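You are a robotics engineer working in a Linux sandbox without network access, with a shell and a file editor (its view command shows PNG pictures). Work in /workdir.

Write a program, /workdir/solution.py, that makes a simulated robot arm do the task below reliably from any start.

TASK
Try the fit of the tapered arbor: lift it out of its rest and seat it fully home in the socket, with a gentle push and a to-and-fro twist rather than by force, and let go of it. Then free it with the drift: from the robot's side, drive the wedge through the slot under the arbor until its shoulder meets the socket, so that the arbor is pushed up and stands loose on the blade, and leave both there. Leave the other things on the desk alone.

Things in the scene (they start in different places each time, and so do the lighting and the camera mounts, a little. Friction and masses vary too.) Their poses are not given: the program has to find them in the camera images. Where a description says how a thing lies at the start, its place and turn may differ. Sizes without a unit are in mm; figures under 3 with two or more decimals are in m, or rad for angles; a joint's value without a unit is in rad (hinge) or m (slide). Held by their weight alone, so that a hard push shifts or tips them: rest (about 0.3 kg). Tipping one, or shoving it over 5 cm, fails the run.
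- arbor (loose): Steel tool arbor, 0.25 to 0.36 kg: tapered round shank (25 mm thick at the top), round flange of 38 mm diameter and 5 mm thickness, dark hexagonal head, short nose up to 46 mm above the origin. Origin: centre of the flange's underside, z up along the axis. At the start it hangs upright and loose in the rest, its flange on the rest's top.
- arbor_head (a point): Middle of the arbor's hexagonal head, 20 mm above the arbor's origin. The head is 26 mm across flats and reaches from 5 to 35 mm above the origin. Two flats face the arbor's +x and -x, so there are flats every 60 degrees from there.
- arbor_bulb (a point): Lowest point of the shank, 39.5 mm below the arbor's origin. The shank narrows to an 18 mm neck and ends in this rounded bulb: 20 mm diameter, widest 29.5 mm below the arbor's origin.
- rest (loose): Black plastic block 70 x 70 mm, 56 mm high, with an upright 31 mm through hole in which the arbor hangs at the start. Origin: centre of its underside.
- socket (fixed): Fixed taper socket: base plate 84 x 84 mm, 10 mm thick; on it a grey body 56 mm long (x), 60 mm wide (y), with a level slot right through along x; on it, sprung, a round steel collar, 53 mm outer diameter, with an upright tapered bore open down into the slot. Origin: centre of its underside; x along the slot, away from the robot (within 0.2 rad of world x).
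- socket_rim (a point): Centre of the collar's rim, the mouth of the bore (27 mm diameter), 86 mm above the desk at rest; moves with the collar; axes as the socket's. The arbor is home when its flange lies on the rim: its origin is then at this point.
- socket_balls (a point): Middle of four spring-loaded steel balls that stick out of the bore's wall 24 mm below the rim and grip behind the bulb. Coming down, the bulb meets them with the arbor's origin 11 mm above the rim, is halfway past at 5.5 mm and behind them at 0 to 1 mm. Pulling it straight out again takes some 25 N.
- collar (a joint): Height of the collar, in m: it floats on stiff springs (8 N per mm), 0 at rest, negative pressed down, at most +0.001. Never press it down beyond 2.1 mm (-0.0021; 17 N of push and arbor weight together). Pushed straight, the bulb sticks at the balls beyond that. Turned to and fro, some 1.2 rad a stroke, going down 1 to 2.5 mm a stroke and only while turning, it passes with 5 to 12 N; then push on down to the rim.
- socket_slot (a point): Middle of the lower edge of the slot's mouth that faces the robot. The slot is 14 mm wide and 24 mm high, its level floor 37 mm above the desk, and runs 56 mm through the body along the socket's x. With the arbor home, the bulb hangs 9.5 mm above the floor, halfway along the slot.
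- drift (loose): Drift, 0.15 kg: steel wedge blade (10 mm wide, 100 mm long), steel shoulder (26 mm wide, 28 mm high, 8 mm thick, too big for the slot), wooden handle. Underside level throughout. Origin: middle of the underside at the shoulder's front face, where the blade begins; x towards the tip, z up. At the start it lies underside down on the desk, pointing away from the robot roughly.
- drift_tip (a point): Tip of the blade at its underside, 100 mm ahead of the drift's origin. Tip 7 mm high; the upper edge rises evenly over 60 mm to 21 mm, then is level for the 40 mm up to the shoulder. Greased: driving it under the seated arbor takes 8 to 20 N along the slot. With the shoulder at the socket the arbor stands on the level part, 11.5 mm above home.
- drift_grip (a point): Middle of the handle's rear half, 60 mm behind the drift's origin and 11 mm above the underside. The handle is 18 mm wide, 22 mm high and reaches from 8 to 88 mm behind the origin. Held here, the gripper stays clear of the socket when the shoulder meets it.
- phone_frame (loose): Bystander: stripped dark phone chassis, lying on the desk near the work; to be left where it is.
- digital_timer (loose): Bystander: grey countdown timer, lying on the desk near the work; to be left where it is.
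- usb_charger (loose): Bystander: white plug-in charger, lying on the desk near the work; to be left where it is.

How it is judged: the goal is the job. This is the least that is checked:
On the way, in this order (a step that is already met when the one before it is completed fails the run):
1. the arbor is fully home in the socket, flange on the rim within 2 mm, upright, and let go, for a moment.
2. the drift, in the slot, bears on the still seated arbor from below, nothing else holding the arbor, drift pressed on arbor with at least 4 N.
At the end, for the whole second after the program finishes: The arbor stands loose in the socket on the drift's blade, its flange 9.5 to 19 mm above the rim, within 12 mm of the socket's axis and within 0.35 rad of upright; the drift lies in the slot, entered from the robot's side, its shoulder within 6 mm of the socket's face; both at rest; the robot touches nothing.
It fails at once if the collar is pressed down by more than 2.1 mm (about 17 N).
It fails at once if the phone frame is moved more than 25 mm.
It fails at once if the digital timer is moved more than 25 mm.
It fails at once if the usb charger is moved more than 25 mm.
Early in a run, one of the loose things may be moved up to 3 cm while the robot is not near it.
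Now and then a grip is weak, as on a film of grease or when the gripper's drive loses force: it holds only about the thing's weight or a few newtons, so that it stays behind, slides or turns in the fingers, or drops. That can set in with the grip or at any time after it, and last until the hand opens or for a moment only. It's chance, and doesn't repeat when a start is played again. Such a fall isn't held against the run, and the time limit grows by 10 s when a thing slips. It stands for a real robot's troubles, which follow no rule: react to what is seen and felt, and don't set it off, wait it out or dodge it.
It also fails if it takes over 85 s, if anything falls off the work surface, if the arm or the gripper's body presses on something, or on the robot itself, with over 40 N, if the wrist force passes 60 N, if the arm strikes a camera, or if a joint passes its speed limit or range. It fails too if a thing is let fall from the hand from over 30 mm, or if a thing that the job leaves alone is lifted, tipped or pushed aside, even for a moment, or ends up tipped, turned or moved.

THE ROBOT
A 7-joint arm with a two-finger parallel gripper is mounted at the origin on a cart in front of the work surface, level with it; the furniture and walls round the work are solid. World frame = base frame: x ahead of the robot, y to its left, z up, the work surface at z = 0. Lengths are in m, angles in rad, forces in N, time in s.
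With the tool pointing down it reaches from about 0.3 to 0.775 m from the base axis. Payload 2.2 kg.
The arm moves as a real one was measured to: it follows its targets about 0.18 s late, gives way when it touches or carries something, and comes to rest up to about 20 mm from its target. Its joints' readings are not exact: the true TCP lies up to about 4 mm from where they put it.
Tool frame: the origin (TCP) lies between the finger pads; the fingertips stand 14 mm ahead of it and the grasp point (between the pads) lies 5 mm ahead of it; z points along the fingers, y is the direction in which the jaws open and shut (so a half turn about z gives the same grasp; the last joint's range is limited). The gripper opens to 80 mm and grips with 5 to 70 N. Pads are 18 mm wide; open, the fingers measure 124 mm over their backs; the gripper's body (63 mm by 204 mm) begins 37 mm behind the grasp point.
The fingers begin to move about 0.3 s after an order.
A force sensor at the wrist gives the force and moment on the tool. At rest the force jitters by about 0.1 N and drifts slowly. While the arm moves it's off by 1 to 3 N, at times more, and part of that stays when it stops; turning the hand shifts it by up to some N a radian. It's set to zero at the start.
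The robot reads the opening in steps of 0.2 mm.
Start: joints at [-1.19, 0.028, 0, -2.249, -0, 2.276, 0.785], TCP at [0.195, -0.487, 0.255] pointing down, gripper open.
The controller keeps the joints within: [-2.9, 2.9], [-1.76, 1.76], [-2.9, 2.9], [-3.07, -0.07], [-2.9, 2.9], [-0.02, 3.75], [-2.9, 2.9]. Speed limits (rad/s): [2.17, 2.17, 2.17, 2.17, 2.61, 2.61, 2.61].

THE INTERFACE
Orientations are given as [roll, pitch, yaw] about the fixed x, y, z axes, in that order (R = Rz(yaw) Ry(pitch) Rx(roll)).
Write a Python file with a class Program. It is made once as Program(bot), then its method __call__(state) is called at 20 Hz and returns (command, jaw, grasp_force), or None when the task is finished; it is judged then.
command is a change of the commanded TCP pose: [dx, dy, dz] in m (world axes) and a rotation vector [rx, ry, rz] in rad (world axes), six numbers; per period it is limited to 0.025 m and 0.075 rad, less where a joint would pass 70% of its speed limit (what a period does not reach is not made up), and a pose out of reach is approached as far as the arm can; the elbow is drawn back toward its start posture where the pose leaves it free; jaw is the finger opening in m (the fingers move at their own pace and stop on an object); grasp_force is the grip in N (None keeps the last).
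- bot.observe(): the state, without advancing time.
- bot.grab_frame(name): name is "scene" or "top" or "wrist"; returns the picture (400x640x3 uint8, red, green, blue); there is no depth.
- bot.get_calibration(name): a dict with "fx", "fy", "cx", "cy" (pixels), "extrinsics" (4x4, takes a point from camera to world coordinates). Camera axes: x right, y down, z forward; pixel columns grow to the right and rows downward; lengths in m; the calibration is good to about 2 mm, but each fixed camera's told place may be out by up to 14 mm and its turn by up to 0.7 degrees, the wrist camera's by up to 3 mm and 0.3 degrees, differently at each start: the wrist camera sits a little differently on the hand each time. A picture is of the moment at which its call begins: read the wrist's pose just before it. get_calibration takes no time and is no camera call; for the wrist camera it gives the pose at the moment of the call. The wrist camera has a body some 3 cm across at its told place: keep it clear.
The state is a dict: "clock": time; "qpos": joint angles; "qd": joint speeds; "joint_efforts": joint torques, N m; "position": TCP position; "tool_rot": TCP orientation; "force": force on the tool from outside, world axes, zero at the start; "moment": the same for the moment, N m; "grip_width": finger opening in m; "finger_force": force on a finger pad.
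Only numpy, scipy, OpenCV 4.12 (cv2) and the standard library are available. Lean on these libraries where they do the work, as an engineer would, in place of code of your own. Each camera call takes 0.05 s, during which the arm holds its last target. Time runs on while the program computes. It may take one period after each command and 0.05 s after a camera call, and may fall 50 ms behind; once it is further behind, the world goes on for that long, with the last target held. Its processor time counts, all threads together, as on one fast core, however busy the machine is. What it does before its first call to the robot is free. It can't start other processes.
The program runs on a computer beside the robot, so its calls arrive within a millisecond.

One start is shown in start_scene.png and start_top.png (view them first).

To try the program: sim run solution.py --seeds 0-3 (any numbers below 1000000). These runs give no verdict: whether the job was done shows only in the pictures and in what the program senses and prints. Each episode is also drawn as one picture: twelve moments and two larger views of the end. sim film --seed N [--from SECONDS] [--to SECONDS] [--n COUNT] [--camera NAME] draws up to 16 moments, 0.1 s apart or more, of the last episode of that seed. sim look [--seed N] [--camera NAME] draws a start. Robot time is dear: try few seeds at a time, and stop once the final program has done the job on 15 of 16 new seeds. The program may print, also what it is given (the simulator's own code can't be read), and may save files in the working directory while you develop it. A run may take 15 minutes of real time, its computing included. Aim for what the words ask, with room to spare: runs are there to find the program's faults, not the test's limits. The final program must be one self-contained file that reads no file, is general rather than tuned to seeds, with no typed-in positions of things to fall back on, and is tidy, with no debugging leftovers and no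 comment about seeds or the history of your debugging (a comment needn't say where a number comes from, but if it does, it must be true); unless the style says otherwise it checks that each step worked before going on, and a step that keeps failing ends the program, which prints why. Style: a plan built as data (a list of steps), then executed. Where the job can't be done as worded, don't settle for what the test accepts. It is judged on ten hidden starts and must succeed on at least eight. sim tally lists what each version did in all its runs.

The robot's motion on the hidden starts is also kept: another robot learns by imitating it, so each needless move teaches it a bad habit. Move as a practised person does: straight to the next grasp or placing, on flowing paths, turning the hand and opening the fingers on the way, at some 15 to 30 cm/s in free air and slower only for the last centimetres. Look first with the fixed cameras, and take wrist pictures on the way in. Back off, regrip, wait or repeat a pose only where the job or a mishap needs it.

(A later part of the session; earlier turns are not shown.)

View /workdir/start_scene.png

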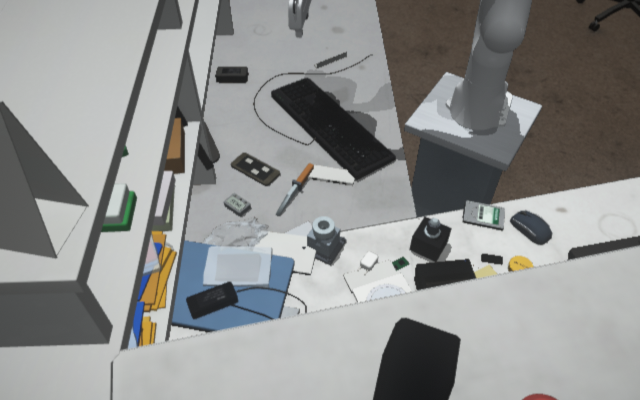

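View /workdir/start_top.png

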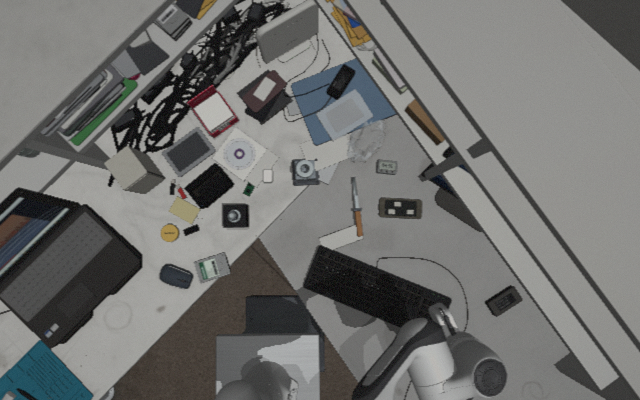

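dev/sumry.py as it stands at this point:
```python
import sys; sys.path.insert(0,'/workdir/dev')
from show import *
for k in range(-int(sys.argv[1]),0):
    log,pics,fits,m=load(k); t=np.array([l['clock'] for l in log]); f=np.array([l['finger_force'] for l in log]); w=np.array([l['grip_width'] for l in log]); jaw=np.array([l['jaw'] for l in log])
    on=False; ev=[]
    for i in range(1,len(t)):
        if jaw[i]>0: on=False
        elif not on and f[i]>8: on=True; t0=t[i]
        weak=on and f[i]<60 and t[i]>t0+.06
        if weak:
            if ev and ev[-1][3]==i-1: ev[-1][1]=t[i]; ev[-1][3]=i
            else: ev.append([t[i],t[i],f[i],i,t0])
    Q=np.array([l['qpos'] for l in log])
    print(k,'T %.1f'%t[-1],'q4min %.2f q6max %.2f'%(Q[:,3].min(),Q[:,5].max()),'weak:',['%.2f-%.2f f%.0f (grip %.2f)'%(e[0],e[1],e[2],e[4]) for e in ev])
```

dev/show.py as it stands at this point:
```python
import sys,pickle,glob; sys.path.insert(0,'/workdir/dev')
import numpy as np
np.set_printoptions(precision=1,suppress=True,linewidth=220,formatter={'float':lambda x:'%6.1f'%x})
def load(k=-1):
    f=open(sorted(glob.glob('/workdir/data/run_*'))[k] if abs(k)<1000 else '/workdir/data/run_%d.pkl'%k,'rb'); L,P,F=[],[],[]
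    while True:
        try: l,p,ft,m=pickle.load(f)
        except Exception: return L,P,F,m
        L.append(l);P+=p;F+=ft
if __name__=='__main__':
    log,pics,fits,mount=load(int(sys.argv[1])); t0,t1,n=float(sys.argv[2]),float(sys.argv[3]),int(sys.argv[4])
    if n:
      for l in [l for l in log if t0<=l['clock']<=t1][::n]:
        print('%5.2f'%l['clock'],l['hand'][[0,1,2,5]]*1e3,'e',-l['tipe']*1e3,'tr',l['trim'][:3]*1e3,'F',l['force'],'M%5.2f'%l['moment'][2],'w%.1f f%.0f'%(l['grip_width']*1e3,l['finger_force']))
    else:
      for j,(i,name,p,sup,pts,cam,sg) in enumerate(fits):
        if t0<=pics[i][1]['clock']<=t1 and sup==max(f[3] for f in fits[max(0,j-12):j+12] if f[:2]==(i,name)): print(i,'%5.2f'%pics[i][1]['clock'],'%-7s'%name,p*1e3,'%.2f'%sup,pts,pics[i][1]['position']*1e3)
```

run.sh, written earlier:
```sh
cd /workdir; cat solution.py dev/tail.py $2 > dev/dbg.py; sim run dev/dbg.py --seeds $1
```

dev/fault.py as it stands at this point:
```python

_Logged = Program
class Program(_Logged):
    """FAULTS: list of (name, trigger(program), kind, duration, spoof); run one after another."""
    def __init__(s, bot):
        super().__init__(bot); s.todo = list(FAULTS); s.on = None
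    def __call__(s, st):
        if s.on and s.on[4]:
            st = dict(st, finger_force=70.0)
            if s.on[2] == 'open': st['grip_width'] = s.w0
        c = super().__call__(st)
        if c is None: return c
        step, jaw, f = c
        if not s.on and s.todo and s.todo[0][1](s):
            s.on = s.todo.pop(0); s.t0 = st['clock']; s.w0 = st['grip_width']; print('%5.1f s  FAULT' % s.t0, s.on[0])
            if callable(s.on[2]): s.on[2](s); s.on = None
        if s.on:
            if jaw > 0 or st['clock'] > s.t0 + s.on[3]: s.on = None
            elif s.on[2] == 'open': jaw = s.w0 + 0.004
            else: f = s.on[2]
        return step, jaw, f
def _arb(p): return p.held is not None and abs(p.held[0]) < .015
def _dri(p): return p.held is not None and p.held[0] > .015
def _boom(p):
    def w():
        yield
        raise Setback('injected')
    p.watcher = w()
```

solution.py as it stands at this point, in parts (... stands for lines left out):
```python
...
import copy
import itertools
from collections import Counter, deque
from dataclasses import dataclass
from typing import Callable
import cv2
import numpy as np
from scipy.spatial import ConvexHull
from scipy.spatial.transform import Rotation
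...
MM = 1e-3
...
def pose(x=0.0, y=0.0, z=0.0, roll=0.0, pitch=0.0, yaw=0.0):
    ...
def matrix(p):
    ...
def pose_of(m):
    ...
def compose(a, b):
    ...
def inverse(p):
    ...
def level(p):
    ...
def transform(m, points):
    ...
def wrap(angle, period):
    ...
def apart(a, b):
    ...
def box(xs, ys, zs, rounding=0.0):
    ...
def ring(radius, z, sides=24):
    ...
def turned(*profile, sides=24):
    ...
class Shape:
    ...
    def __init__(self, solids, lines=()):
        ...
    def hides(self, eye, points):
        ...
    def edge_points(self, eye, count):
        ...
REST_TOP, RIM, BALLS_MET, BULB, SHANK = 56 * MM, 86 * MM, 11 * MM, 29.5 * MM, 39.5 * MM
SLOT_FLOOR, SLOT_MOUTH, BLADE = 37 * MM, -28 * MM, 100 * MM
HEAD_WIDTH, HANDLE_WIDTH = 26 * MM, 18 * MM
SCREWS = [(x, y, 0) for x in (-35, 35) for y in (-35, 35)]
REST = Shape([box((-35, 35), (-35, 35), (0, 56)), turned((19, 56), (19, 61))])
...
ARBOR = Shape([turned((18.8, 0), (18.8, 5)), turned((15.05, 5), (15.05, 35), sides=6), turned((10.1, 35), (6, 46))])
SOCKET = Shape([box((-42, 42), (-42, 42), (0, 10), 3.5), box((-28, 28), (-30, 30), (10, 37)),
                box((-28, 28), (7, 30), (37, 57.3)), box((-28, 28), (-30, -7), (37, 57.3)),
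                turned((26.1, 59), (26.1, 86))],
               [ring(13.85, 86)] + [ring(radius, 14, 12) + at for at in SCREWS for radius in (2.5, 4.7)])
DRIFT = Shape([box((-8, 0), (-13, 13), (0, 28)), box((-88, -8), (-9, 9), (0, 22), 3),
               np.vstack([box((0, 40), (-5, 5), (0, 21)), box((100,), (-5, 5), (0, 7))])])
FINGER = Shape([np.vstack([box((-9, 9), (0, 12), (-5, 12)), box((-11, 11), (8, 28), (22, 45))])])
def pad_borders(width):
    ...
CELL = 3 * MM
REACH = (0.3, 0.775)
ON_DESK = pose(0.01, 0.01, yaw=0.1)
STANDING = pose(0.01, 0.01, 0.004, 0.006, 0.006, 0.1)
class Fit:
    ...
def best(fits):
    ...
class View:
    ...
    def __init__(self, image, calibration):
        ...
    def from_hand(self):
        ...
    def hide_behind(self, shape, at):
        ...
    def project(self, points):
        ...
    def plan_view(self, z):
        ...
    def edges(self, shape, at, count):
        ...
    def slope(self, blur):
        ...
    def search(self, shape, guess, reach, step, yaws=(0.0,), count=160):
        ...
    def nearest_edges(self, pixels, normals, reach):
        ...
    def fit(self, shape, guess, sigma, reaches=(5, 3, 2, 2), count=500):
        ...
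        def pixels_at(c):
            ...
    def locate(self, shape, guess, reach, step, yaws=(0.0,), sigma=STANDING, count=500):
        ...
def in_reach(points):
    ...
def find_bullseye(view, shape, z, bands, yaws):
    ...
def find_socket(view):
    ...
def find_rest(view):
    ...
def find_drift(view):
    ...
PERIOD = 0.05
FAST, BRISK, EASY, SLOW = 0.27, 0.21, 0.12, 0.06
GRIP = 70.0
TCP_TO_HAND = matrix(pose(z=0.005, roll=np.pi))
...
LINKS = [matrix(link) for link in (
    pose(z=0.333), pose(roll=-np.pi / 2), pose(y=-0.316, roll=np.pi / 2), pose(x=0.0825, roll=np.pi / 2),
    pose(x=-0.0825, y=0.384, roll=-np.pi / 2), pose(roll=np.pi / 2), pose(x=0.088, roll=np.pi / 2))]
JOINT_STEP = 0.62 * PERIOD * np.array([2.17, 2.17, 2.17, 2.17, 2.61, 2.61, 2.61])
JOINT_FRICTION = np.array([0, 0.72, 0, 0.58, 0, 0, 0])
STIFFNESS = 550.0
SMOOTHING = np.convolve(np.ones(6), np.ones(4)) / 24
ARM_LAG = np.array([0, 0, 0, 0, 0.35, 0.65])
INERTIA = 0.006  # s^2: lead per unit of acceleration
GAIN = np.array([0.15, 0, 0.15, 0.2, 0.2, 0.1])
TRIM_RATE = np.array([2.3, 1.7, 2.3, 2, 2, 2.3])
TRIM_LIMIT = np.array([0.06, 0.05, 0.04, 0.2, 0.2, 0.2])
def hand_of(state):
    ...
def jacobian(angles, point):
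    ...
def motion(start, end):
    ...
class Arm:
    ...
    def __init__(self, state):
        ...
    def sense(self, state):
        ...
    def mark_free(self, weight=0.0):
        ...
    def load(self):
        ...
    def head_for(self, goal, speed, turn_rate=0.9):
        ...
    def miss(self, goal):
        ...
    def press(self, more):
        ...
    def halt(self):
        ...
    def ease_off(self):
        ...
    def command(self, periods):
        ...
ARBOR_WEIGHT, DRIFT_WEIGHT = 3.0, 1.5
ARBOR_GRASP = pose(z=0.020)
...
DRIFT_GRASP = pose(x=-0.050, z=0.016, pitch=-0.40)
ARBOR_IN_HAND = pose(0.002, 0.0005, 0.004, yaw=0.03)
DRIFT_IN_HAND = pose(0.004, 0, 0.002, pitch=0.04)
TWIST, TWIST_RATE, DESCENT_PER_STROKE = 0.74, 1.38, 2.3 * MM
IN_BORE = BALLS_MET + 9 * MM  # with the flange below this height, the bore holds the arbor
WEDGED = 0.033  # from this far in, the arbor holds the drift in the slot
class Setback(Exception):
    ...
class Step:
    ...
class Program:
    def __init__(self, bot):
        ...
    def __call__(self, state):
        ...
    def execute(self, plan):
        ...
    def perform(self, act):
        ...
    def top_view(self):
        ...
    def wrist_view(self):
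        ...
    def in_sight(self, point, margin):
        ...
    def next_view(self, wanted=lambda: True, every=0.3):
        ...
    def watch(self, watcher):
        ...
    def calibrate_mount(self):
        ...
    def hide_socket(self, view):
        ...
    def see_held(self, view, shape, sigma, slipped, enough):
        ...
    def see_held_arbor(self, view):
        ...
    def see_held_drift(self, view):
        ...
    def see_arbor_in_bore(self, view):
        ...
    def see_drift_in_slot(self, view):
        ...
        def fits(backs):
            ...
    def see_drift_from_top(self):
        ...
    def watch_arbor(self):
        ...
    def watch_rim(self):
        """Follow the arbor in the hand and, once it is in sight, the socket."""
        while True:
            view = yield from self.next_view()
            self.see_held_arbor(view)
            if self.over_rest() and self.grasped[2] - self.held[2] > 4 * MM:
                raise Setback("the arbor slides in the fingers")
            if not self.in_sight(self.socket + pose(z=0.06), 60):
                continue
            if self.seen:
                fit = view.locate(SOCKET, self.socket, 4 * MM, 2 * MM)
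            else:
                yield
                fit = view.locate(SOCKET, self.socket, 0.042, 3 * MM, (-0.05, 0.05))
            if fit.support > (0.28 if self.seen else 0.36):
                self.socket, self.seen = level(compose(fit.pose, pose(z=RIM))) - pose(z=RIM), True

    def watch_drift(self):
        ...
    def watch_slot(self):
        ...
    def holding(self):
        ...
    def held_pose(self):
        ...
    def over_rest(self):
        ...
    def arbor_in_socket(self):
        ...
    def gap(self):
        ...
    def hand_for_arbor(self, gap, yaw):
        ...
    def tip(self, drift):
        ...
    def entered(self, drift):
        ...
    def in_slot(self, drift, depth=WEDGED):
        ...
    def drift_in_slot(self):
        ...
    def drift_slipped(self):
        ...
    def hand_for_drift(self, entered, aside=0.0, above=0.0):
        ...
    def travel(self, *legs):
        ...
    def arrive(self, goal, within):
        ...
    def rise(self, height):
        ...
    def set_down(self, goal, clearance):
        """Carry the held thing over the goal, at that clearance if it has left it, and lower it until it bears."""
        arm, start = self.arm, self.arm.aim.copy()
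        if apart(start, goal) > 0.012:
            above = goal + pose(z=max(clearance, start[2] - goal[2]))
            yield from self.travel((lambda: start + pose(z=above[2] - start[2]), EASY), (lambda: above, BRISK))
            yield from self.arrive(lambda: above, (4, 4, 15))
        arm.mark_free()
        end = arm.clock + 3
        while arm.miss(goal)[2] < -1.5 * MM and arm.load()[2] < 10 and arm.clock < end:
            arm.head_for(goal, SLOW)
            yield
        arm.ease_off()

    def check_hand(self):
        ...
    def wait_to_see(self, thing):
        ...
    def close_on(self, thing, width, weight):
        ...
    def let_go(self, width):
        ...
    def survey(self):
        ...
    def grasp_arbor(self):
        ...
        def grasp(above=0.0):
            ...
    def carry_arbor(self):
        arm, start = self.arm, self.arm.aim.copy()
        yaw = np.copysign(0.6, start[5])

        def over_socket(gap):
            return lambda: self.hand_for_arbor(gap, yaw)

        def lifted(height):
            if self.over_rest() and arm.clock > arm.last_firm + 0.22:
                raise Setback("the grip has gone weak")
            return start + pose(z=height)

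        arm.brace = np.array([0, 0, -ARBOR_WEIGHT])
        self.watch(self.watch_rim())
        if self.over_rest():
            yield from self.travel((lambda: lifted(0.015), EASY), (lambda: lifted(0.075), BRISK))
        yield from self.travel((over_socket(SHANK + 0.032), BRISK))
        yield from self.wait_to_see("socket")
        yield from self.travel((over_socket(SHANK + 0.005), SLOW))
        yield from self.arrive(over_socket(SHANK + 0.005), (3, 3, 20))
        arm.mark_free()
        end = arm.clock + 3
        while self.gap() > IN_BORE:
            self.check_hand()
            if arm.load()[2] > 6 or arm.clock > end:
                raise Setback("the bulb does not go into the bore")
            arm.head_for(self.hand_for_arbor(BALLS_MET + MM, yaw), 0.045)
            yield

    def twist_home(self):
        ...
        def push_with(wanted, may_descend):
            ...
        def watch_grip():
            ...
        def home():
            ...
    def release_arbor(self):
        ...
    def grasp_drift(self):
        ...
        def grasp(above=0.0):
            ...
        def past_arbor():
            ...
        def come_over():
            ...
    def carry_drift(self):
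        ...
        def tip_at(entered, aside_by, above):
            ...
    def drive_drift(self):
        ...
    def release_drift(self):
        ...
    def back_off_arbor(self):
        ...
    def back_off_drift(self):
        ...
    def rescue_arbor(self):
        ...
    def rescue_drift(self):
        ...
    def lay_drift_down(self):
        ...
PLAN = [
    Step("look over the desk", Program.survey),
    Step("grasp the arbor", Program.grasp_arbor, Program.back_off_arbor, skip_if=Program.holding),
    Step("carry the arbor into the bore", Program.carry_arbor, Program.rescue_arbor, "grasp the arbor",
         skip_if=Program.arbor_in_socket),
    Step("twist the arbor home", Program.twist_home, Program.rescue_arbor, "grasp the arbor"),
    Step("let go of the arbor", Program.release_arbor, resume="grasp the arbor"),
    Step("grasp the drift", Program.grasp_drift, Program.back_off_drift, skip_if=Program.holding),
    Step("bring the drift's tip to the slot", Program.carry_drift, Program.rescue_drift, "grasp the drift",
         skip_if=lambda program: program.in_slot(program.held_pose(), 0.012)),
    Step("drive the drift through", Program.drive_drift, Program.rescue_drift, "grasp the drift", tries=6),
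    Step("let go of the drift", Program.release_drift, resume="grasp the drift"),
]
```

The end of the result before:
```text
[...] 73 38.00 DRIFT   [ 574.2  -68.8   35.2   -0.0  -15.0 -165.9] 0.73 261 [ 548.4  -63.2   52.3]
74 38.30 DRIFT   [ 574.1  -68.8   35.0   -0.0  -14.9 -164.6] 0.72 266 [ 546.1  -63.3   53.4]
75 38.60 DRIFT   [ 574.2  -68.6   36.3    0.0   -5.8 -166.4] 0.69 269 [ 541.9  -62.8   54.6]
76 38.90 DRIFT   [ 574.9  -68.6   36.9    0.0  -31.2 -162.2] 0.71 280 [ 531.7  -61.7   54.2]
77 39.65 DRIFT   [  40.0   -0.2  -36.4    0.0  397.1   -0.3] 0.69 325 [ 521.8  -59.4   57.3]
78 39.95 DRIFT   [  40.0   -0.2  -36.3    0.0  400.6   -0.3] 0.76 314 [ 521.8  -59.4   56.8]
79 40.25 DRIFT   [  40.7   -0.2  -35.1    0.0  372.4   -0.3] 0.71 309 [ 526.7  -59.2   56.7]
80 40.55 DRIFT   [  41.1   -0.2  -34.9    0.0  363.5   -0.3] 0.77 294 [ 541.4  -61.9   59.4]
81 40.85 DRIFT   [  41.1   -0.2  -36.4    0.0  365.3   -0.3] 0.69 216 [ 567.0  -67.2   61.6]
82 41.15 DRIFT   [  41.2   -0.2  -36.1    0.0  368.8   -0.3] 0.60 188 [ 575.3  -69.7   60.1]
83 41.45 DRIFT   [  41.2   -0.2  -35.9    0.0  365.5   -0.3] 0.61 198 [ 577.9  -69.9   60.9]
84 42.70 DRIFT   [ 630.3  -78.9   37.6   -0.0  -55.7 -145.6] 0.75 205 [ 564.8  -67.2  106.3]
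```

```bash
cd /workdir && python3 - <<'E'
s=open('solution.py').read()
def rep(a,b,n=1):
    global s
    assert s.count(a)==n,(s.count(a),a)
    s=s.replace(a,b)
rep('''        while arm.miss(goal)[2] < -1.5 * MM and arm.load()[2] < 10 and arm.clock < end:
            arm.head_for(goal, SLOW)
''','''        while self.holding() and arm.miss(goal)[2] < -1.5 * MM and arm.load()[2] < 10 and arm.clock < end:
            arm.head_for(goal, EASY if arm.aim[2] > goal[2] + 0.02 else SLOW)
''')
open('solution.py','w').write(s)
E
cat > dev/fb.py <<'E'
def _shift(p):
    p.socket = p.socket + pose(y=0.004); p.in_sight = lambda *a: p.slot_misses > 0 and _Base.in_sight(p, *a)
FAULTS = [('arbor weak force', lambda p: _arb(p) and p.arm.hand[2] > .079, 20.0, 99, False),
          ('weak in twist', lambda p: _arb(p) and apart(p.held_pose(), p.socket) < .01 and p.gap() < .0095, 5.0, 99, True),
          ('drift droops mid carry', lambda p: _dri(p) and p.arm.hand[2] > .08, 'open', 0.12, True),
          ('slot miss', lambda p: _dri(p) and p.arm.clock > p.t0 + 5 and abs(p.tip(p.held_pose())[1]) < .02, _shift, 0, False)]
E
cat > dev/fc.py <<'E'
FAULTS = [('arbor slides mid carry', lambda p: _arb(p) and p.arm.hand[2] > .16, 'open', 0.05, True),
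          ('drift dropped', lambda p: _dri(p) and p.arm.hand[2] > .03, 'open', 0.6, True),
          ('weak at slot entry', lambda p: _dri(p) and p.in_slot(p.held_pose(), 0.002), 'open', 0.1, True)]
E
sh dev/run.sh 11 "dev/fault.py dev/fb.py"; sh dev/run.sh 12 "dev/fault.py dev/fc.py"
```

```text
seed 11: ran (27.94 s, 0.09 s of it while the program computed)
  peaks (forces smoothed over 0.04 s; joint_speed as a share of its limit): {'wrist_N': 17.24, 'joint_speed': 0.52}
  printed:
    /workdir/data/run_1799217459709899.pkl
      0.1 s  done: look over the desk
      5.1 s  done: grasp the arbor
      5.6 s  FAULT arbor weak force
      9.9 s  done: carry the arbor into the bore
     15.5 s  done: twist the arbor home
     16.0 s  done: let go of the arbor
     19.3 s  done: grasp the drift
     22.0 s  done: bring the drift's tip to the slot
     25.4 s  done: drive the drift through
     26.6 s  done: let go of the drift
seed 11 drawn, picture: /workdir/pics/film_19_11.png
1 run
seed 12: ran (20.94 s, 0.09 s of it while the program computed)
  peaks (forces smoothed over 0.04 s; joint_speed as a share of its limit): {'wrist_N': 6.47, 'joint_speed': 0.33}
  printed:
    /workdir/data/run_1799217530045627.pkl
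      0.1 s  done: look over the desk
      4.9 s  done: grasp the arbor
      5.6 s  setback in 'carry the arbor into the bore': the arbor slides in the fingers
      7.9 s  done: grasp the arbor
      9.2 s  FAULT arbor slides mid carry
      9.9 s  setback in 'carry the arbor into the bore': it slipped out of the fingers
     13.0 s  setback in 'grasp the arbor': the wrist camera does not find the arbor
     15.2 s  setback in 'grasp the arbor': the wrist camera does not find the arbor
     17.4 s  setback in 'grasp the arbor': the wrist camera does not find the arbor
     19.6 s  setback in 'grasp the arbor': the wrist camera does not find the arbor
    Giving up: 'grasp the arbor' failed 4 times.
seed 12 drawn, picture: /workdir/pics/film_20_12.png
1 run
```

View /workdir/pics/film_20_12.png

```bash
cd /workdir && python3 dev/sumry.py 2; python3 dev/show.py -1 4.7 10.2 2;python3 dev/show.py -1 4.7 10.2 0; python3 dev/show.py -2 5 7 2
```

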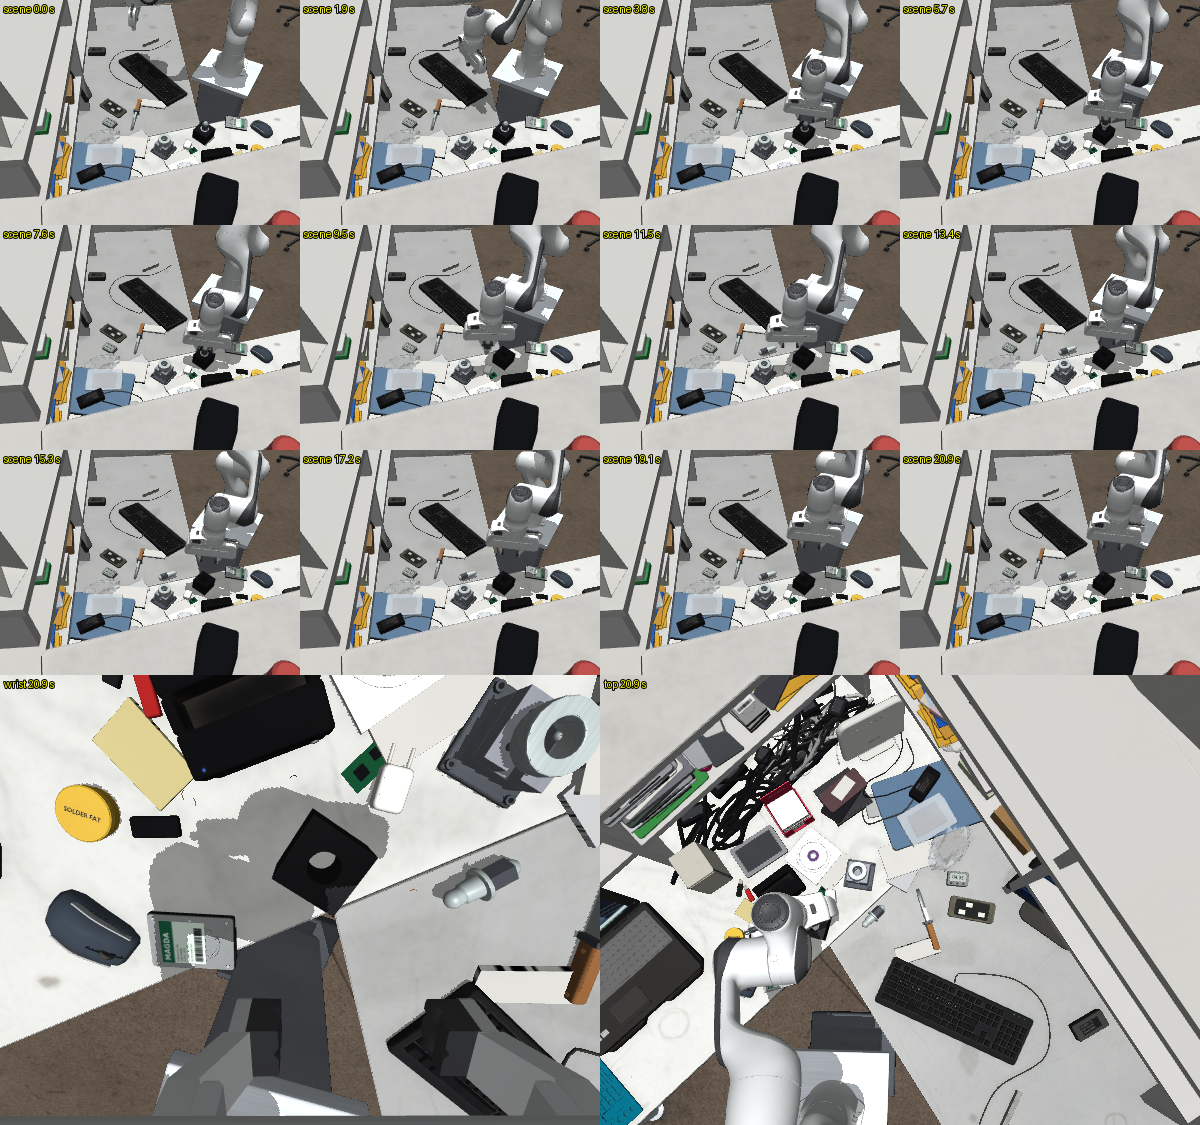

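```text
-2 T 26.6 q4min -2.80 q6max 3.49 weak: ['5.64-15.49 f20 (grip 5.14)']
-1 T 19.6 q4min -2.69 q6max 2.71 weak: ['5.19-5.29 f32 (grip 4.94)', '9.59-9.79 f0 (grip 7.94)']
 4.74 [ 508.8   61.8   74.2  317.0] e [  -0.5    0.0   -1.5   -3.4    2.2    1.8] tr [   4.6   -0.4    1.9] F [   0.6   -0.5    0.0] M-0.03 w43.8 f0
 4.84 [ 509.3   61.5   74.2  319.9] e [   0.0   -0.3   -1.4   -6.1    2.0    4.3] tr [   4.6   -0.3    2.2] F [   0.7   -0.8    0.2] M-0.03 w34.3 f0
 4.94 [ 509.5   61.6   74.2  322.8] e [   0.2   -0.2   -1.4   -7.8    2.1    7.3] tr [   4.5   -0.3    2.6] F [  -0.0   -1.8    1.8] M-0.04 w25.7 f70
 5.09 [ 509.6   61.5   74.3  322.6] e [   0.3   -0.2   -1.3   -5.7    2.1    7.0] tr [   4.4   -0.2    3.0] F [   0.6   -0.9   -2.1] M-0.04 w25.7 f70
 5.19 [ 509.7   61.4   74.6  322.0] e [   0.4   -0.3   -1.6   -1.7    1.4    6.4] tr [   4.3   -0.2    3.4] F [   0.4   -0.7   -3.2] M-0.03 w25.9 f32
 5.29 [ 510.8   61.5   76.8  320.1] e [   1.5   -0.3   -0.4    1.7   -2.8    4.5] tr [   4.1   -0.1    3.6] F [   0.5   -0.7   -2.8] M-0.04 w25.9 f24
 5.44 [ 512.9   61.6   85.8  318.1] e [   3.6   -0.2   -0.1    2.6   -8.9    2.6] tr [   3.4   -0.1    3.5] F [   0.9   -0.9   -3.3] M-0.02 w25.7 f70
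 5.54 [ 513.1   61.5   94.5  317.1] e [   3.8   -0.2   -1.4    1.5   -7.8    1.5] tr [   2.8   -0.1    3.8] F [   0.9   -0.5   -3.8] M-0.03 w25.7 f70
 5.69 [ 513.1   60.9  113.9  317.3] e [   3.7   -0.8   -1.9   -0.7   -2.2    1.5] tr [   2.4   -0.0    3.9] F [   0.9   -1.0   -4.1] M-0.03 w25.7 f70
 5.79 [ 513.9   59.9  126.8  318.1] e [   3.2   -0.9   -3.5   -5.4   -4.2   -0.0] tr [   1.8    0.1    4.5] F [   1.5   -0.8   -1.4] M-0.03 w25.7 f70
 5.89 [ 514.4   60.1  132.2  318.6] e [   3.6   -0.7    2.3   -9.5   -8.0    0.6] tr [   0.9    0.2    4.2] F [   1.4   -1.0   -1.2] M-0.04 w25.7 f70
 5.99 [ 512.6   60.4  129.7  320.2] e [   1.8   -0.5    2.7   -9.6   -2.4    3.1] tr [   0.5    0.3    3.7] F [   1.4   -0.9   -2.1] M-0.05 w25.7 f70
 6.09 [ 509.3   60.5  123.0  321.0] e [  -1.4   -0.7    2.7   -7.0    8.5    5.8] tr [   0.5    0.4    3.3] F [   1.0   -1.3   -1.3] M-0.06 w25.7 f70
 6.19 [ 507.7   60.6  113.9  320.7] e [  -3.0   -0.9    3.5   -3.7   12.0    8.5] tr [   0.9    0.5    2.9] F [   0.2   -0.6   -2.4] M-0.02 w25.7 f70
 6.29 [ 507.5   60.8  103.9  319.8] e [  -3.3   -1.2    3.9   -0.5   10.8   10.6] tr [   1.4    0.6    2.3] F [   0.3   -0.6   -2.5] M-0.02 w25.7 f70
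 6.39 [ 507.3   60.9   94.3  318.7] e [  -3.5   -1.5    2.8    2.0    8.3   12.0] tr [   1.9    0.8    1.8] F [   1.8   -0.9   -2.8] M-0.05 w25.7 f70
 6.49 [ 507.5   61.0   86.9  318.2] e [  -3.4   -1.6    1.4    3.0    4.8   13.3] tr [   2.6    1.0    1.5] F [   1.9   -1.0   -3.1] M-0.03 w25.7 f70
 6.59 [ 507.7   61.1   82.2  318.4] e [  -3.2   -1.6    0.1    2.8    3.4   14.6] tr [   3.4    1.2    1.4] F [   1.0   -1.0   -3.2] M-0.04 w25.7 f70
 6.69 [ 508.2   61.2   79.7  318.7] e [   0.3    0.0   -1.0    2.0    5.0   15.2] tr [   2.7   -0.1    3.9] F [  -3.6   -1.3    6.8] M-0.06 w25.7 f70
 6.79 [ 508.7   60.9   79.8  316.3] e [   0.9   -0.2   -0.9    1.2    4.0   12.9] tr [   2.6   -0.1    4.1] F [   0.9   -0.2   -1.9] M-0.03 w25.7 f70
 6.89 [ 508.8   60.5   79.8  312.1] e [   1.0   -0.7   -1.0    1.7    3.7    8.8] tr [   2.3    0.0    4.3] F [   0.8   -0.1   -1.1] M-0.03 w25.7 f70
 6.99 [ 508.9   60.6   79.7  309.1] e [   1.0   -0.6   -1.0    2.2    3.1    5.8] tr [   2.1    0.1    4.5] F [   1.3   -0.4    0.4] M-0.04 w27.7 f0
 7.09 [ 509.5   60.2   80.0  306.5] e [   1.6   -1.0   -0.8    1.6    0.8    3.1] tr [   1.8    0.3    4.7] F [   1.6   -0.6    0.4] M-0.05 w36.3 f0
 7.24 [ 509.4   59.6   80.4  303.3] e [   1.5   -1.6   -0.3    0.6   -0.2   -0.1] tr [   1.2    0.7    4.9] F [   0.9   -0.9    0.4] M-0.03 w45.4 f0
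 7.34 [ 508.9   59.6   80.8  302.4] e [   1.0   -1.5    0.1    0.2   -0.2   -1.0] tr [   1.0    0.9    4.9] F [   1.0   -1.1    0.3] M-0.03 w45.9 f0
 7.44 [ 508.2   59.8   80.9  302.1] e [   0.4   -1.3    0.2   -0.2   -0.3   -1.4] tr [   0.8    1.2    4.8] F [   0.9   -1.1    0.7] M-0.04 w47.9 f0
 7.54 [ 507.9   60.0   80.5  302.8] e [   0.0   -1.0    0.4   -1.3   -1.1   -2.1] tr [   0.8    1.3    4.8] F [   1.0   -1.0    0.3] M-0.03 w49.7 f0
 7.64 [ 507.6   60.0   80.2  303.4] e [  -0.1   -0.6    1.5   -2.5   -2.1   -4.7] tr [   0.8    1.5    4.5] F [   0.9   -1.0    0.4] M-0.03 w49.9 f0
 7.74 [ 507.6   60.1   79.9  303.9] e [  -0.0   -0.2    2.9   -3.5   -2.6   -8.1] tr [   0.9    1.5    3.9] F [   0.9   -1.1    0.4] M-0.04 w43.8 f0
 7.84 [ 507.5   60.1   79.3  303.6] e [  -0.0    0.1    3.3   -3.7   -2.6  -10.9] tr [   0.9    1.5    3.2] F [   1.0   -1.1    0.2] M-0.04 w34.3 f0
 7.94 [ 507.4   60.3   78.3  303.0] e [  -0.1    0.4    2.6   -3.5   -2.6  -12.2] tr [   0.9    1.5    2.5] F [  -1.4   -2.5    6.7] M-0.06 w25.7 f70
 8.09 [ 507.4   60.3   78.3  301.5] e [  -0.1    0.3    2.6   -3.5   -2.7  -13.7] tr [   0.9    1.4    1.6] F [  -1.4   -1.5    4.3] M-0.04 w25.7 f70
 8.19 [ 507.4   60.3   78.4  300.8] e [  -0.1    0.3    2.2   -2.8   -2.9  -14.4] tr [   0.9    1.3    1.1] F [  -0.3   -1.4    1.4] M-0.05 w25.7 f70
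 8.29 [ 507.6   60.3   78.7  302.9] e [   0.1    0.3    1.5   -0.9   -3.7  -12.3] tr [   0.9    1.3    0.7] F [   0.8   -1.2   -3.1] M-0.03 w25.7 f70
 8.44 [ 508.6   60.3   83.1  307.1] e [   1.1    0.4   -2.9    0.8   -6.9   -8.2] tr [   0.7    1.2    1.1] F [   1.0   -0.7   -3.4] M-0.03 w25.7 f70
 8.54 [ 508.9   60.0   90.3  309.3] e [   1.4    0.1   -5.7    0.6   -5.2   -6.0] tr [   0.5    1.2    2.0] F [   0.9   -0.8   -4.3] M-0.03 w25.7 f70
 8.69 [ 509.2   59.1  110.5  313.2] e [   1.6   -0.7   -5.4   -0.8   -0.6   -2.3] tr [   0.3    1.2    2.5] F [   0.8   -0.7   -3.1] M-0.04 w25.7 f70
 8.79 [ 510.4   58.0  125.5  317.2] e [   0.7   -0.5   -7.7   -3.6   -3.1   -2.0] tr [   0.2    1.3    3.3] F [   0.8   -0.4   -2.4] M-0.03 w25.7 f70
 8.89 [ 514.2   55.4  138.2  327.8] e [   1.9   -1.3   -2.3   -6.0   -4.7    3.8] tr [   0.1    1.3    3.9] F [  -0.3   -0.8   -2.4] M-0.04 w25.7 f70
 9.04 [ 528.4   47.3  152.3  353.2] e [  -0.5    1.7   -1.4   -8.9   -7.5   -0.4] tr [   0.0    1.3    4.2] F [   1.7   -0.5   -1.6] M-0.03 w25.7 f70
 9.14 [ 538.2   40.4  158.3  373.5] e [  -3.8    3.6    1.1   -9.8   -7.4   -3.9] tr [   0.5    0.9    4.1] F [   1.0   -0.6   -3.2] M-0.04 w25.7 f70
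 9.29 [ 558.1   26.1  165.0  414.8] e [  -4.1    2.7    4.1   -8.2   -3.6    1.0] tr [   0.8    0.8    3.8] F [   1.5   -0.2   -2.9] M-0.02 w25.7 f70
 9.39 [ 572.0   15.8  167.2  435.2] e [  -7.5    4.0    3.1   -7.4   -2.4   -9.7] tr [   1.4    0.5    3.5] F [   0.7   -0.9   -2.7] M-0.03 w25.7 f70
 9.49 [ 586.1    5.9  168.4  462.0] e [  -2.1   -0.1    2.7   -6.0    0.5    1.5] tr [   1.9    0.4    3.2] F [   1.0   -0.0   -2.2] M-0.02 w25.7 f70
 9.64 [ 610.0  -10.6  172.5  501.5] e [  -3.5    1.3    2.0   -5.1    0.8   -5.0] tr [   2.1    0.4    3.1] F [   2.0   -1.2    0.4] M-0.03 w26.8 f0
 9.74 [ 623.4  -21.2  176.5  524.2] e [  -3.0    1.6    3.4   -5.7   -0.3   -6.5] tr [   2.6    0.1    2.7] F [   2.0   -0.6    0.2] M-0.03 w18.8 f0
 9.89 [ 642.0  -38.8  181.9  561.2] e [  -0.7    0.9    5.5   -5.1    0.4   -0.9] tr [   2.7    0.1    2.1] F [   1.7   -1.6    0.4] M-0.03 w4.1 f0
 9.99 [ 651.0  -48.6  182.3  575.4] e [  -2.1    3.6    4.6   -4.0    0.4   -7.3] tr [   2.9   -0.2    1.5] F [   1.5   -1.1    0.9] M-0.03 w0.5 f0
10.09 [ 657.2  -54.8  179.4  583.3] e [   1.5    0.6    1.7   -2.6    0.5   -4.5] tr [   2.9   -0.5    0.9] F [   1.8   -1.6   -0.3] M-0.04 w0.5 f0
10.19 [ 660.8  -57.2  175.2  587.6] e [   5.0   -1.7   -2.5   -0.9    1.3   -0.2] tr [   1.9   -0.3    1.3] F [   1.9   -1.4    0.1] M-0.03 w0.5 f0
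9  4.99 ARBOR   [   0.2   -0.3  -18.3    0.0   -2.1   -3.3] 0.63 360 [ 509.5   61.6   79.2]
10  5.29 ARBOR   [  -0.8   -0.5  -21.3    0.0   -2.1    6.0] 0.57 364 [ 510.8   61.4   81.8]
11  5.59 ARBOR   [  -1.7   -0.5  -24.7    0.0   -2.1   12.2] 0.53 364 [ 513.0   61.5  105.1]
12  7.14 ARBOR   [ 507.5   59.9   55.7   -6.5   -0.1  315.2] 0.70 446 [ 509.6   59.9   85.1]
13  7.99 ARBOR   [  -0.0   -0.3  -22.6    0.0    2.6    5.1] 0.66 390 [ 507.4   60.3   83.3]
14  8.29 ARBOR   [  -0.0   -0.3  -22.6    0.0    2.6    8.2] 0.66 380 [ 507.5   60.3   83.7]
15  8.59 ARBOR   [  -0.0   -0.3  -22.6    0.0    2.6    8.3] 0.62 380 [ 508.9   59.8  100.8]
16  8.89 ARBOR   [  -0.0   -0.4  -22.6    0.0    2.6    8.0] 0.63 380 [ 514.2   55.4  143.2]
17  9.19 ARBOR   [   0.0   -0.3  -22.5    0.0    2.6    7.4] 0.60 380 [ 543.9   36.3  165.7]
17  9.19 SOCKET  [ 661.7  -63.8    1.0   -6.0   -2.4 -154.7] 0.53 337 [ 543.9   36.3  165.7]
18  9.49 ARBOR   [   0.1   -0.3  -22.5    0.0    2.6    4.9] 0.62 380 [ 586.1    5.9  173.4]
18  9.49 SOCKET  [ 662.4  -64.1   -0.0   -8.8   -1.6 -169.1] 0.57 361 [ 586.1    5.9  173.4]
19  9.79 ARBOR   [  -0.5   -0.4  -28.3    0.0    2.6    3.5] 0.11 188 [ 629.8  -26.8  183.6]
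19  9.79 SOCKET  [ 663.0  -63.8   -0.9   -9.7   -2.6 -168.3] 0.58 336 [ 629.8  -26.8  183.6]
 5.04 [ 479.4  124.8   73.0  309.0] e [   0.3   -0.6   -2.1   -3.7    3.2   12.0] tr [   1.1    1.1    2.2] F [   1.9    1.1    0.3] M-0.01 w34.3 f0
 5.14 [ 479.0  125.4   72.8  309.4] e [  -0.1    0.1   -2.3   -4.5    2.7   12.4] tr [   1.1    1.1    2.8] F [   2.3    1.2   -1.0] M-0.03 w25.7 f70
 5.29 [ 478.8  125.5   73.0  301.0] e [  -0.4    0.2   -2.1   -3.2    2.9    4.0] tr [   1.2    1.1    3.5] F [   2.2    1.0   -3.4] M-0.00 w25.7 f70
 5.39 [ 478.0  125.5   73.9  293.5] e [  -1.1    0.1   -1.7   -1.0    2.7   -3.5] tr [   1.4    1.1    3.9] F [   1.7    1.3   -3.3] M 0.00 w25.7 f70
 5.49 [ 478.0  125.5   76.6  285.6] e [  -1.2    0.2   -0.0    0.4   -0.9  -11.5] tr [   1.7    1.1    4.1] F [   1.9    0.8   -4.1] M-0.00 w25.7 f70
 5.64 [ 479.2  126.2   85.7  275.8] e [   0.0    0.8    0.3    0.2   -8.3  -21.3] tr [   1.8    1.0    3.9] F [   1.8    1.5   -3.8] M-0.01 w25.9 f20
 5.74 [ 479.6  126.2   94.2  275.9] e [   0.5    0.9   -1.2   -1.1   -7.6  -21.1] tr [   1.7    0.8    4.1] F [   1.8    0.2   -4.0] M-0.01 w25.9 f20
 5.89 [ 480.1  124.7  113.1  283.0] e [   0.9   -0.6   -2.2   -2.6   -2.2  -14.3] tr [   1.6    0.9    4.2] F [   2.0    0.9   -3.0] M-0.01 w25.9 f20
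 5.99 [ 481.3  122.3  126.6  288.8] e [   0.8   -0.8   -5.9   -5.9   -4.0  -11.2] tr [   1.5    0.9    4.9] F [   1.7    1.7   -3.1] M-0.01 w25.9 f20
 6.09 [ 483.4  117.2  137.5  300.3] e [   1.3   -3.1   -2.0   -9.1   -5.6   -3.2] tr [   1.4    1.1    5.4] F [   0.8    1.8   -2.4] M-0.00 w25.9 f20
 6.24 [ 491.2  103.2  149.9  322.4] e [  -0.8    0.2   -1.5  -11.4   -5.9   -2.7] tr [   1.4    1.2    5.6] F [   1.8    0.7   -2.6] M-0.00 w25.9 f20
 6.34 [ 498.1   92.4  154.2  338.4] e [  -1.9    3.2    0.4  -13.0   -7.2   -4.0] tr [   1.6    0.9    5.6] F [   1.6    0.8   -3.8] M 0.00 w25.9 f20
 6.49 [ 511.2   70.2  158.9  369.7] e [  -1.1    2.3    3.0  -12.5   -6.1    0.5] tr [   1.7    0.8    5.4] F [   0.7    1.5   -3.7] M 0.02 w25.9 f20
 6.59 [ 519.8   54.6  160.3  383.9] e [  -2.9    4.9    2.5  -11.5   -5.1   -7.9] tr [   1.9    0.5    5.2] F [   1.8    2.1   -2.8] M 0.00 w25.9 f20
 6.69 [ 528.1   39.5  160.9  403.7] e [   0.2   -1.2    2.2   -9.3   -2.1    0.5] tr [   2.1    0.4    4.9] F [   1.7    1.7   -3.8] M-0.01 w25.9 f20
 6.84 [ 542.3   15.0  162.4  433.1] e [  -1.3    1.5    1.0   -6.4    0.5   -4.2] tr [   2.1    0.3    4.8] F [   2.1    1.0   -3.4] M 0.00 w25.9 f20
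 6.94 [ 550.4    0.6  163.2  450.6] e [  -1.7    2.2    0.2   -5.4    1.8   -5.4] tr [   2.4    0.0    4.8] F [   3.0    1.3   -3.0] M 0.00 w25.9 f20
```

```bash
cd /workdir && python3 - <<'E'
s=open('solution.py').read()
def rep(a,b,n=1):
    global s
    assert s.count(a)==n,(s.count(a),a)
    s=s.replace(a,b)
rep('''        def lifted(height):
            if self.over_rest() and arm.clock > arm.last_firm + 0.22:
                raise Setback("the grip has gone weak")
            return start + pose(z=height)

''','')
rep('''(lambda: lifted(0.015), EASY), (lambda: lifted(0.075), BRISK))''','''(lambda: start + pose(z=0.015), EASY), (lambda: start + pose(z=0.075), BRISK))''')
rep('''        """Follow the arbor in the hand and, once it is in sight, the socket."""
        while True:
            view = yield from self.next_view()
            self.see_held_arbor(view)
            if self.over_rest() and self.grasped[2] - self.held[2] > 4 * MM:
                raise Setback("the arbor slides in the fingers")
''','''        """Follow the arbor in the hand and, once it is in sight, the socket."""
        while True:
            view = yield from self.next_view()
            self.see_held_arbor(view)
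            weak = self.arm.clock > self.arm.last_firm + 0.2 or self.grasped[2] - self.held[2] > 4 * MM
            if weak and self.over_rest():
                raise Setback("the grip is too weak to carry the arbor")
''')
open('solution.py','w').write(s)
s=open('dev/fault.py').read()
s=s.replace("if jaw > 0 or st['clock'] > s.t0 + s.on[3]: s.on = None","if jaw > 0 or (s.on[3](s) if callable(s.on[3]) else st['clock'] > s.t0 + s.on[3]): s.on = None; s.t0 = st['clock']")
open('dev/fault.py','w').write(s)
E
cat > dev/fb.py <<'E'
def _shift(p):
    p.socket = p.socket + pose(y=0.004); p.in_sight = lambda *a: p.slot_misses > 0 and _Base.in_sight(p, *a)
def _far(p): DRIFT_GRASP[0] = -0.068
def _near(p): DRIFT_GRASP[0] = -0.05
FAULTS = [('arbor weak force', lambda p: _arb(p) and p.arm.hand[2] > .077, 20.0, 99, False),
          ('weak in twist', lambda p: _arb(p) and apart(p.held_pose(), p.socket) < .01 and p.gap() < .0095, 5.0, 99, True),
          ('far grasp', lambda p: True, _far, 0, False),
          ('drift droops mid carry', lambda p: _dri(p) and p.arm.hand[2] > .06, 5.0, lambda p: p.drift_slipped(), True),
          ('near grasp', lambda p: True, _near, 0, False),
          ('slot miss', lambda p: _dri(p) and p.arm.clock > p.t0 + 5 and abs(p.tip(p.held_pose())[1]) < .02, _shift, 0, False)]
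E
cat > dev/fc.py <<'E'
def _far(p): DRIFT_GRASP[0] = -0.068
def _near(p): DRIFT_GRASP[0] = -0.05
FAULTS = [('drift dropped', lambda p: _dri(p) and p.arm.hand[2] > .018, 'open', 0.5, True),
          ('far grasp', lambda p: True, _far, 0, False),
          ('weak at slot mouth', lambda p: _dri(p) and p.arm.clock > p.t0 + 3 and abs(p.tip(p.held_pose())[1]) < .004, 5.0, 99, True),
          ('near grasp', lambda p: True, _near, 0, False)]
E
sh dev/run.sh 13 "dev/fault.py dev/fb.py"; sh dev/run.sh 14 "dev/fault.py dev/fc.py"
```

```text
seed 13: stopped at 43.98 s: the program stopped with an error, or used up its computing time (43.98 s, 0.07 s of it while the program computed)
  peaks (forces smoothed over 0.04 s; joint_speed as a share of its limit): {'wrist_N': 17.27, 'joint_speed': 0.6}
  printed:
    Traceback (most recent call last):
      File "/workdir/dev/dbg.py", line 1188, in __call__
        c = super().__call__(st)
      File "/workdir/dev/dbg.py", line 1176, in __call__
        _pk.dump((l, s.bot.pics[s.np:], _fits[s.nf:], s.mount), s.f); s.f.flush(); s.np = len(s.bot.pics); s.nf = len(_fits)
        ~~~~~~~~^^^^^^^^^^^^^^^^^^^^^^^^^^^^^^^^^^^^^^^^^^^^^^^^^^^^
    OSError: [Errno 27] File too large
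    /workdir/data/run_1799217631993644.pkl
      0.1 s  done: look over the desk
      4.7 s  done: grasp the arbor
      5.2 s  FAULT arbor weak force
      5.7 s  setback in 'carry the arbor into the bore': the grip is too weak to carry the arbor
      9.0 s  done: grasp the arbor
     13.4 s  done: carry the arbor into the bore
     14.2 s  FAULT weak in twist
     17.5 s  setback in 'twist the arbor home': the fingers have lost their hold on the flats
     17.6 s  FAULT far grasp
     19.7 s  done: grasp the arbor
     24.5 s  done: twist the arbor home
     25.0 s  done: let go of the arbor
     29.2 s  done: grasp the drift
     30.3 s  FAULT drift droops mid carry
     30.7 s  setback in 'bring the drift's tip to the slot': the drift slid or turned in the fingers
     30.8 s  FAULT near grasp
     34.6 s  done: grasp the drift
     36.8 s  FAULT slot miss
     37.6 s  done: bring the drift's tip to the slot
     38.5 s  setback in 'drive the drift through': the tip missed the slot
     39.4 s  done: bring the drift's tip to the slot
     42.8 s  done: drive the drift through
     43.9 s  done: let go of the drift
seed 13 drawn, picture: /workdir/pics/film_21_13.png
1 run
seed 14: ran (30.32 s, 0.07 s of it while the program computed)
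  peaks (forces smoothed over 0.04 s; joint_speed as a share of its limit): {'wrist_N': 8.05, 'joint_speed': 0.49}
  printed:
    /workdir/data/run_1799217712828371.pkl
      0.1 s  done: look over the desk
      5.0 s  done: grasp the arbor
      8.9 s  done: carry the arbor into the bore
     13.7 s  done: twist the arbor home
     14.1 s  done: let go of the arbor
     17.7 s  done: grasp the drift
     18.1 s  FAULT drift dropped
     18.8 s  FAULT far grasp
     18.9 s  setback in 'bring the drift's tip to the slot': the drift is not where the fingers took it
     19.2 s  setback in 'bring the drift's tip to the slot': it slipped out of the fingers
     22.4 s  done: grasp the drift
     23.1 s  setback in 'bring the drift's tip to the slot': it slipped out of the fingers
     26.3 s  done: grasp the drift
     28.8 s  FAULT weak at slot mouth
     29.0 s  setback in 'bring the drift's tip to the slot': the drift slid or turned in the fingers
    Giving up: 'bring the drift's tip to the slot' failed 4 times.
seed 14 drawn, picture: /workdir/pics/film_22_14.png
1 run
```

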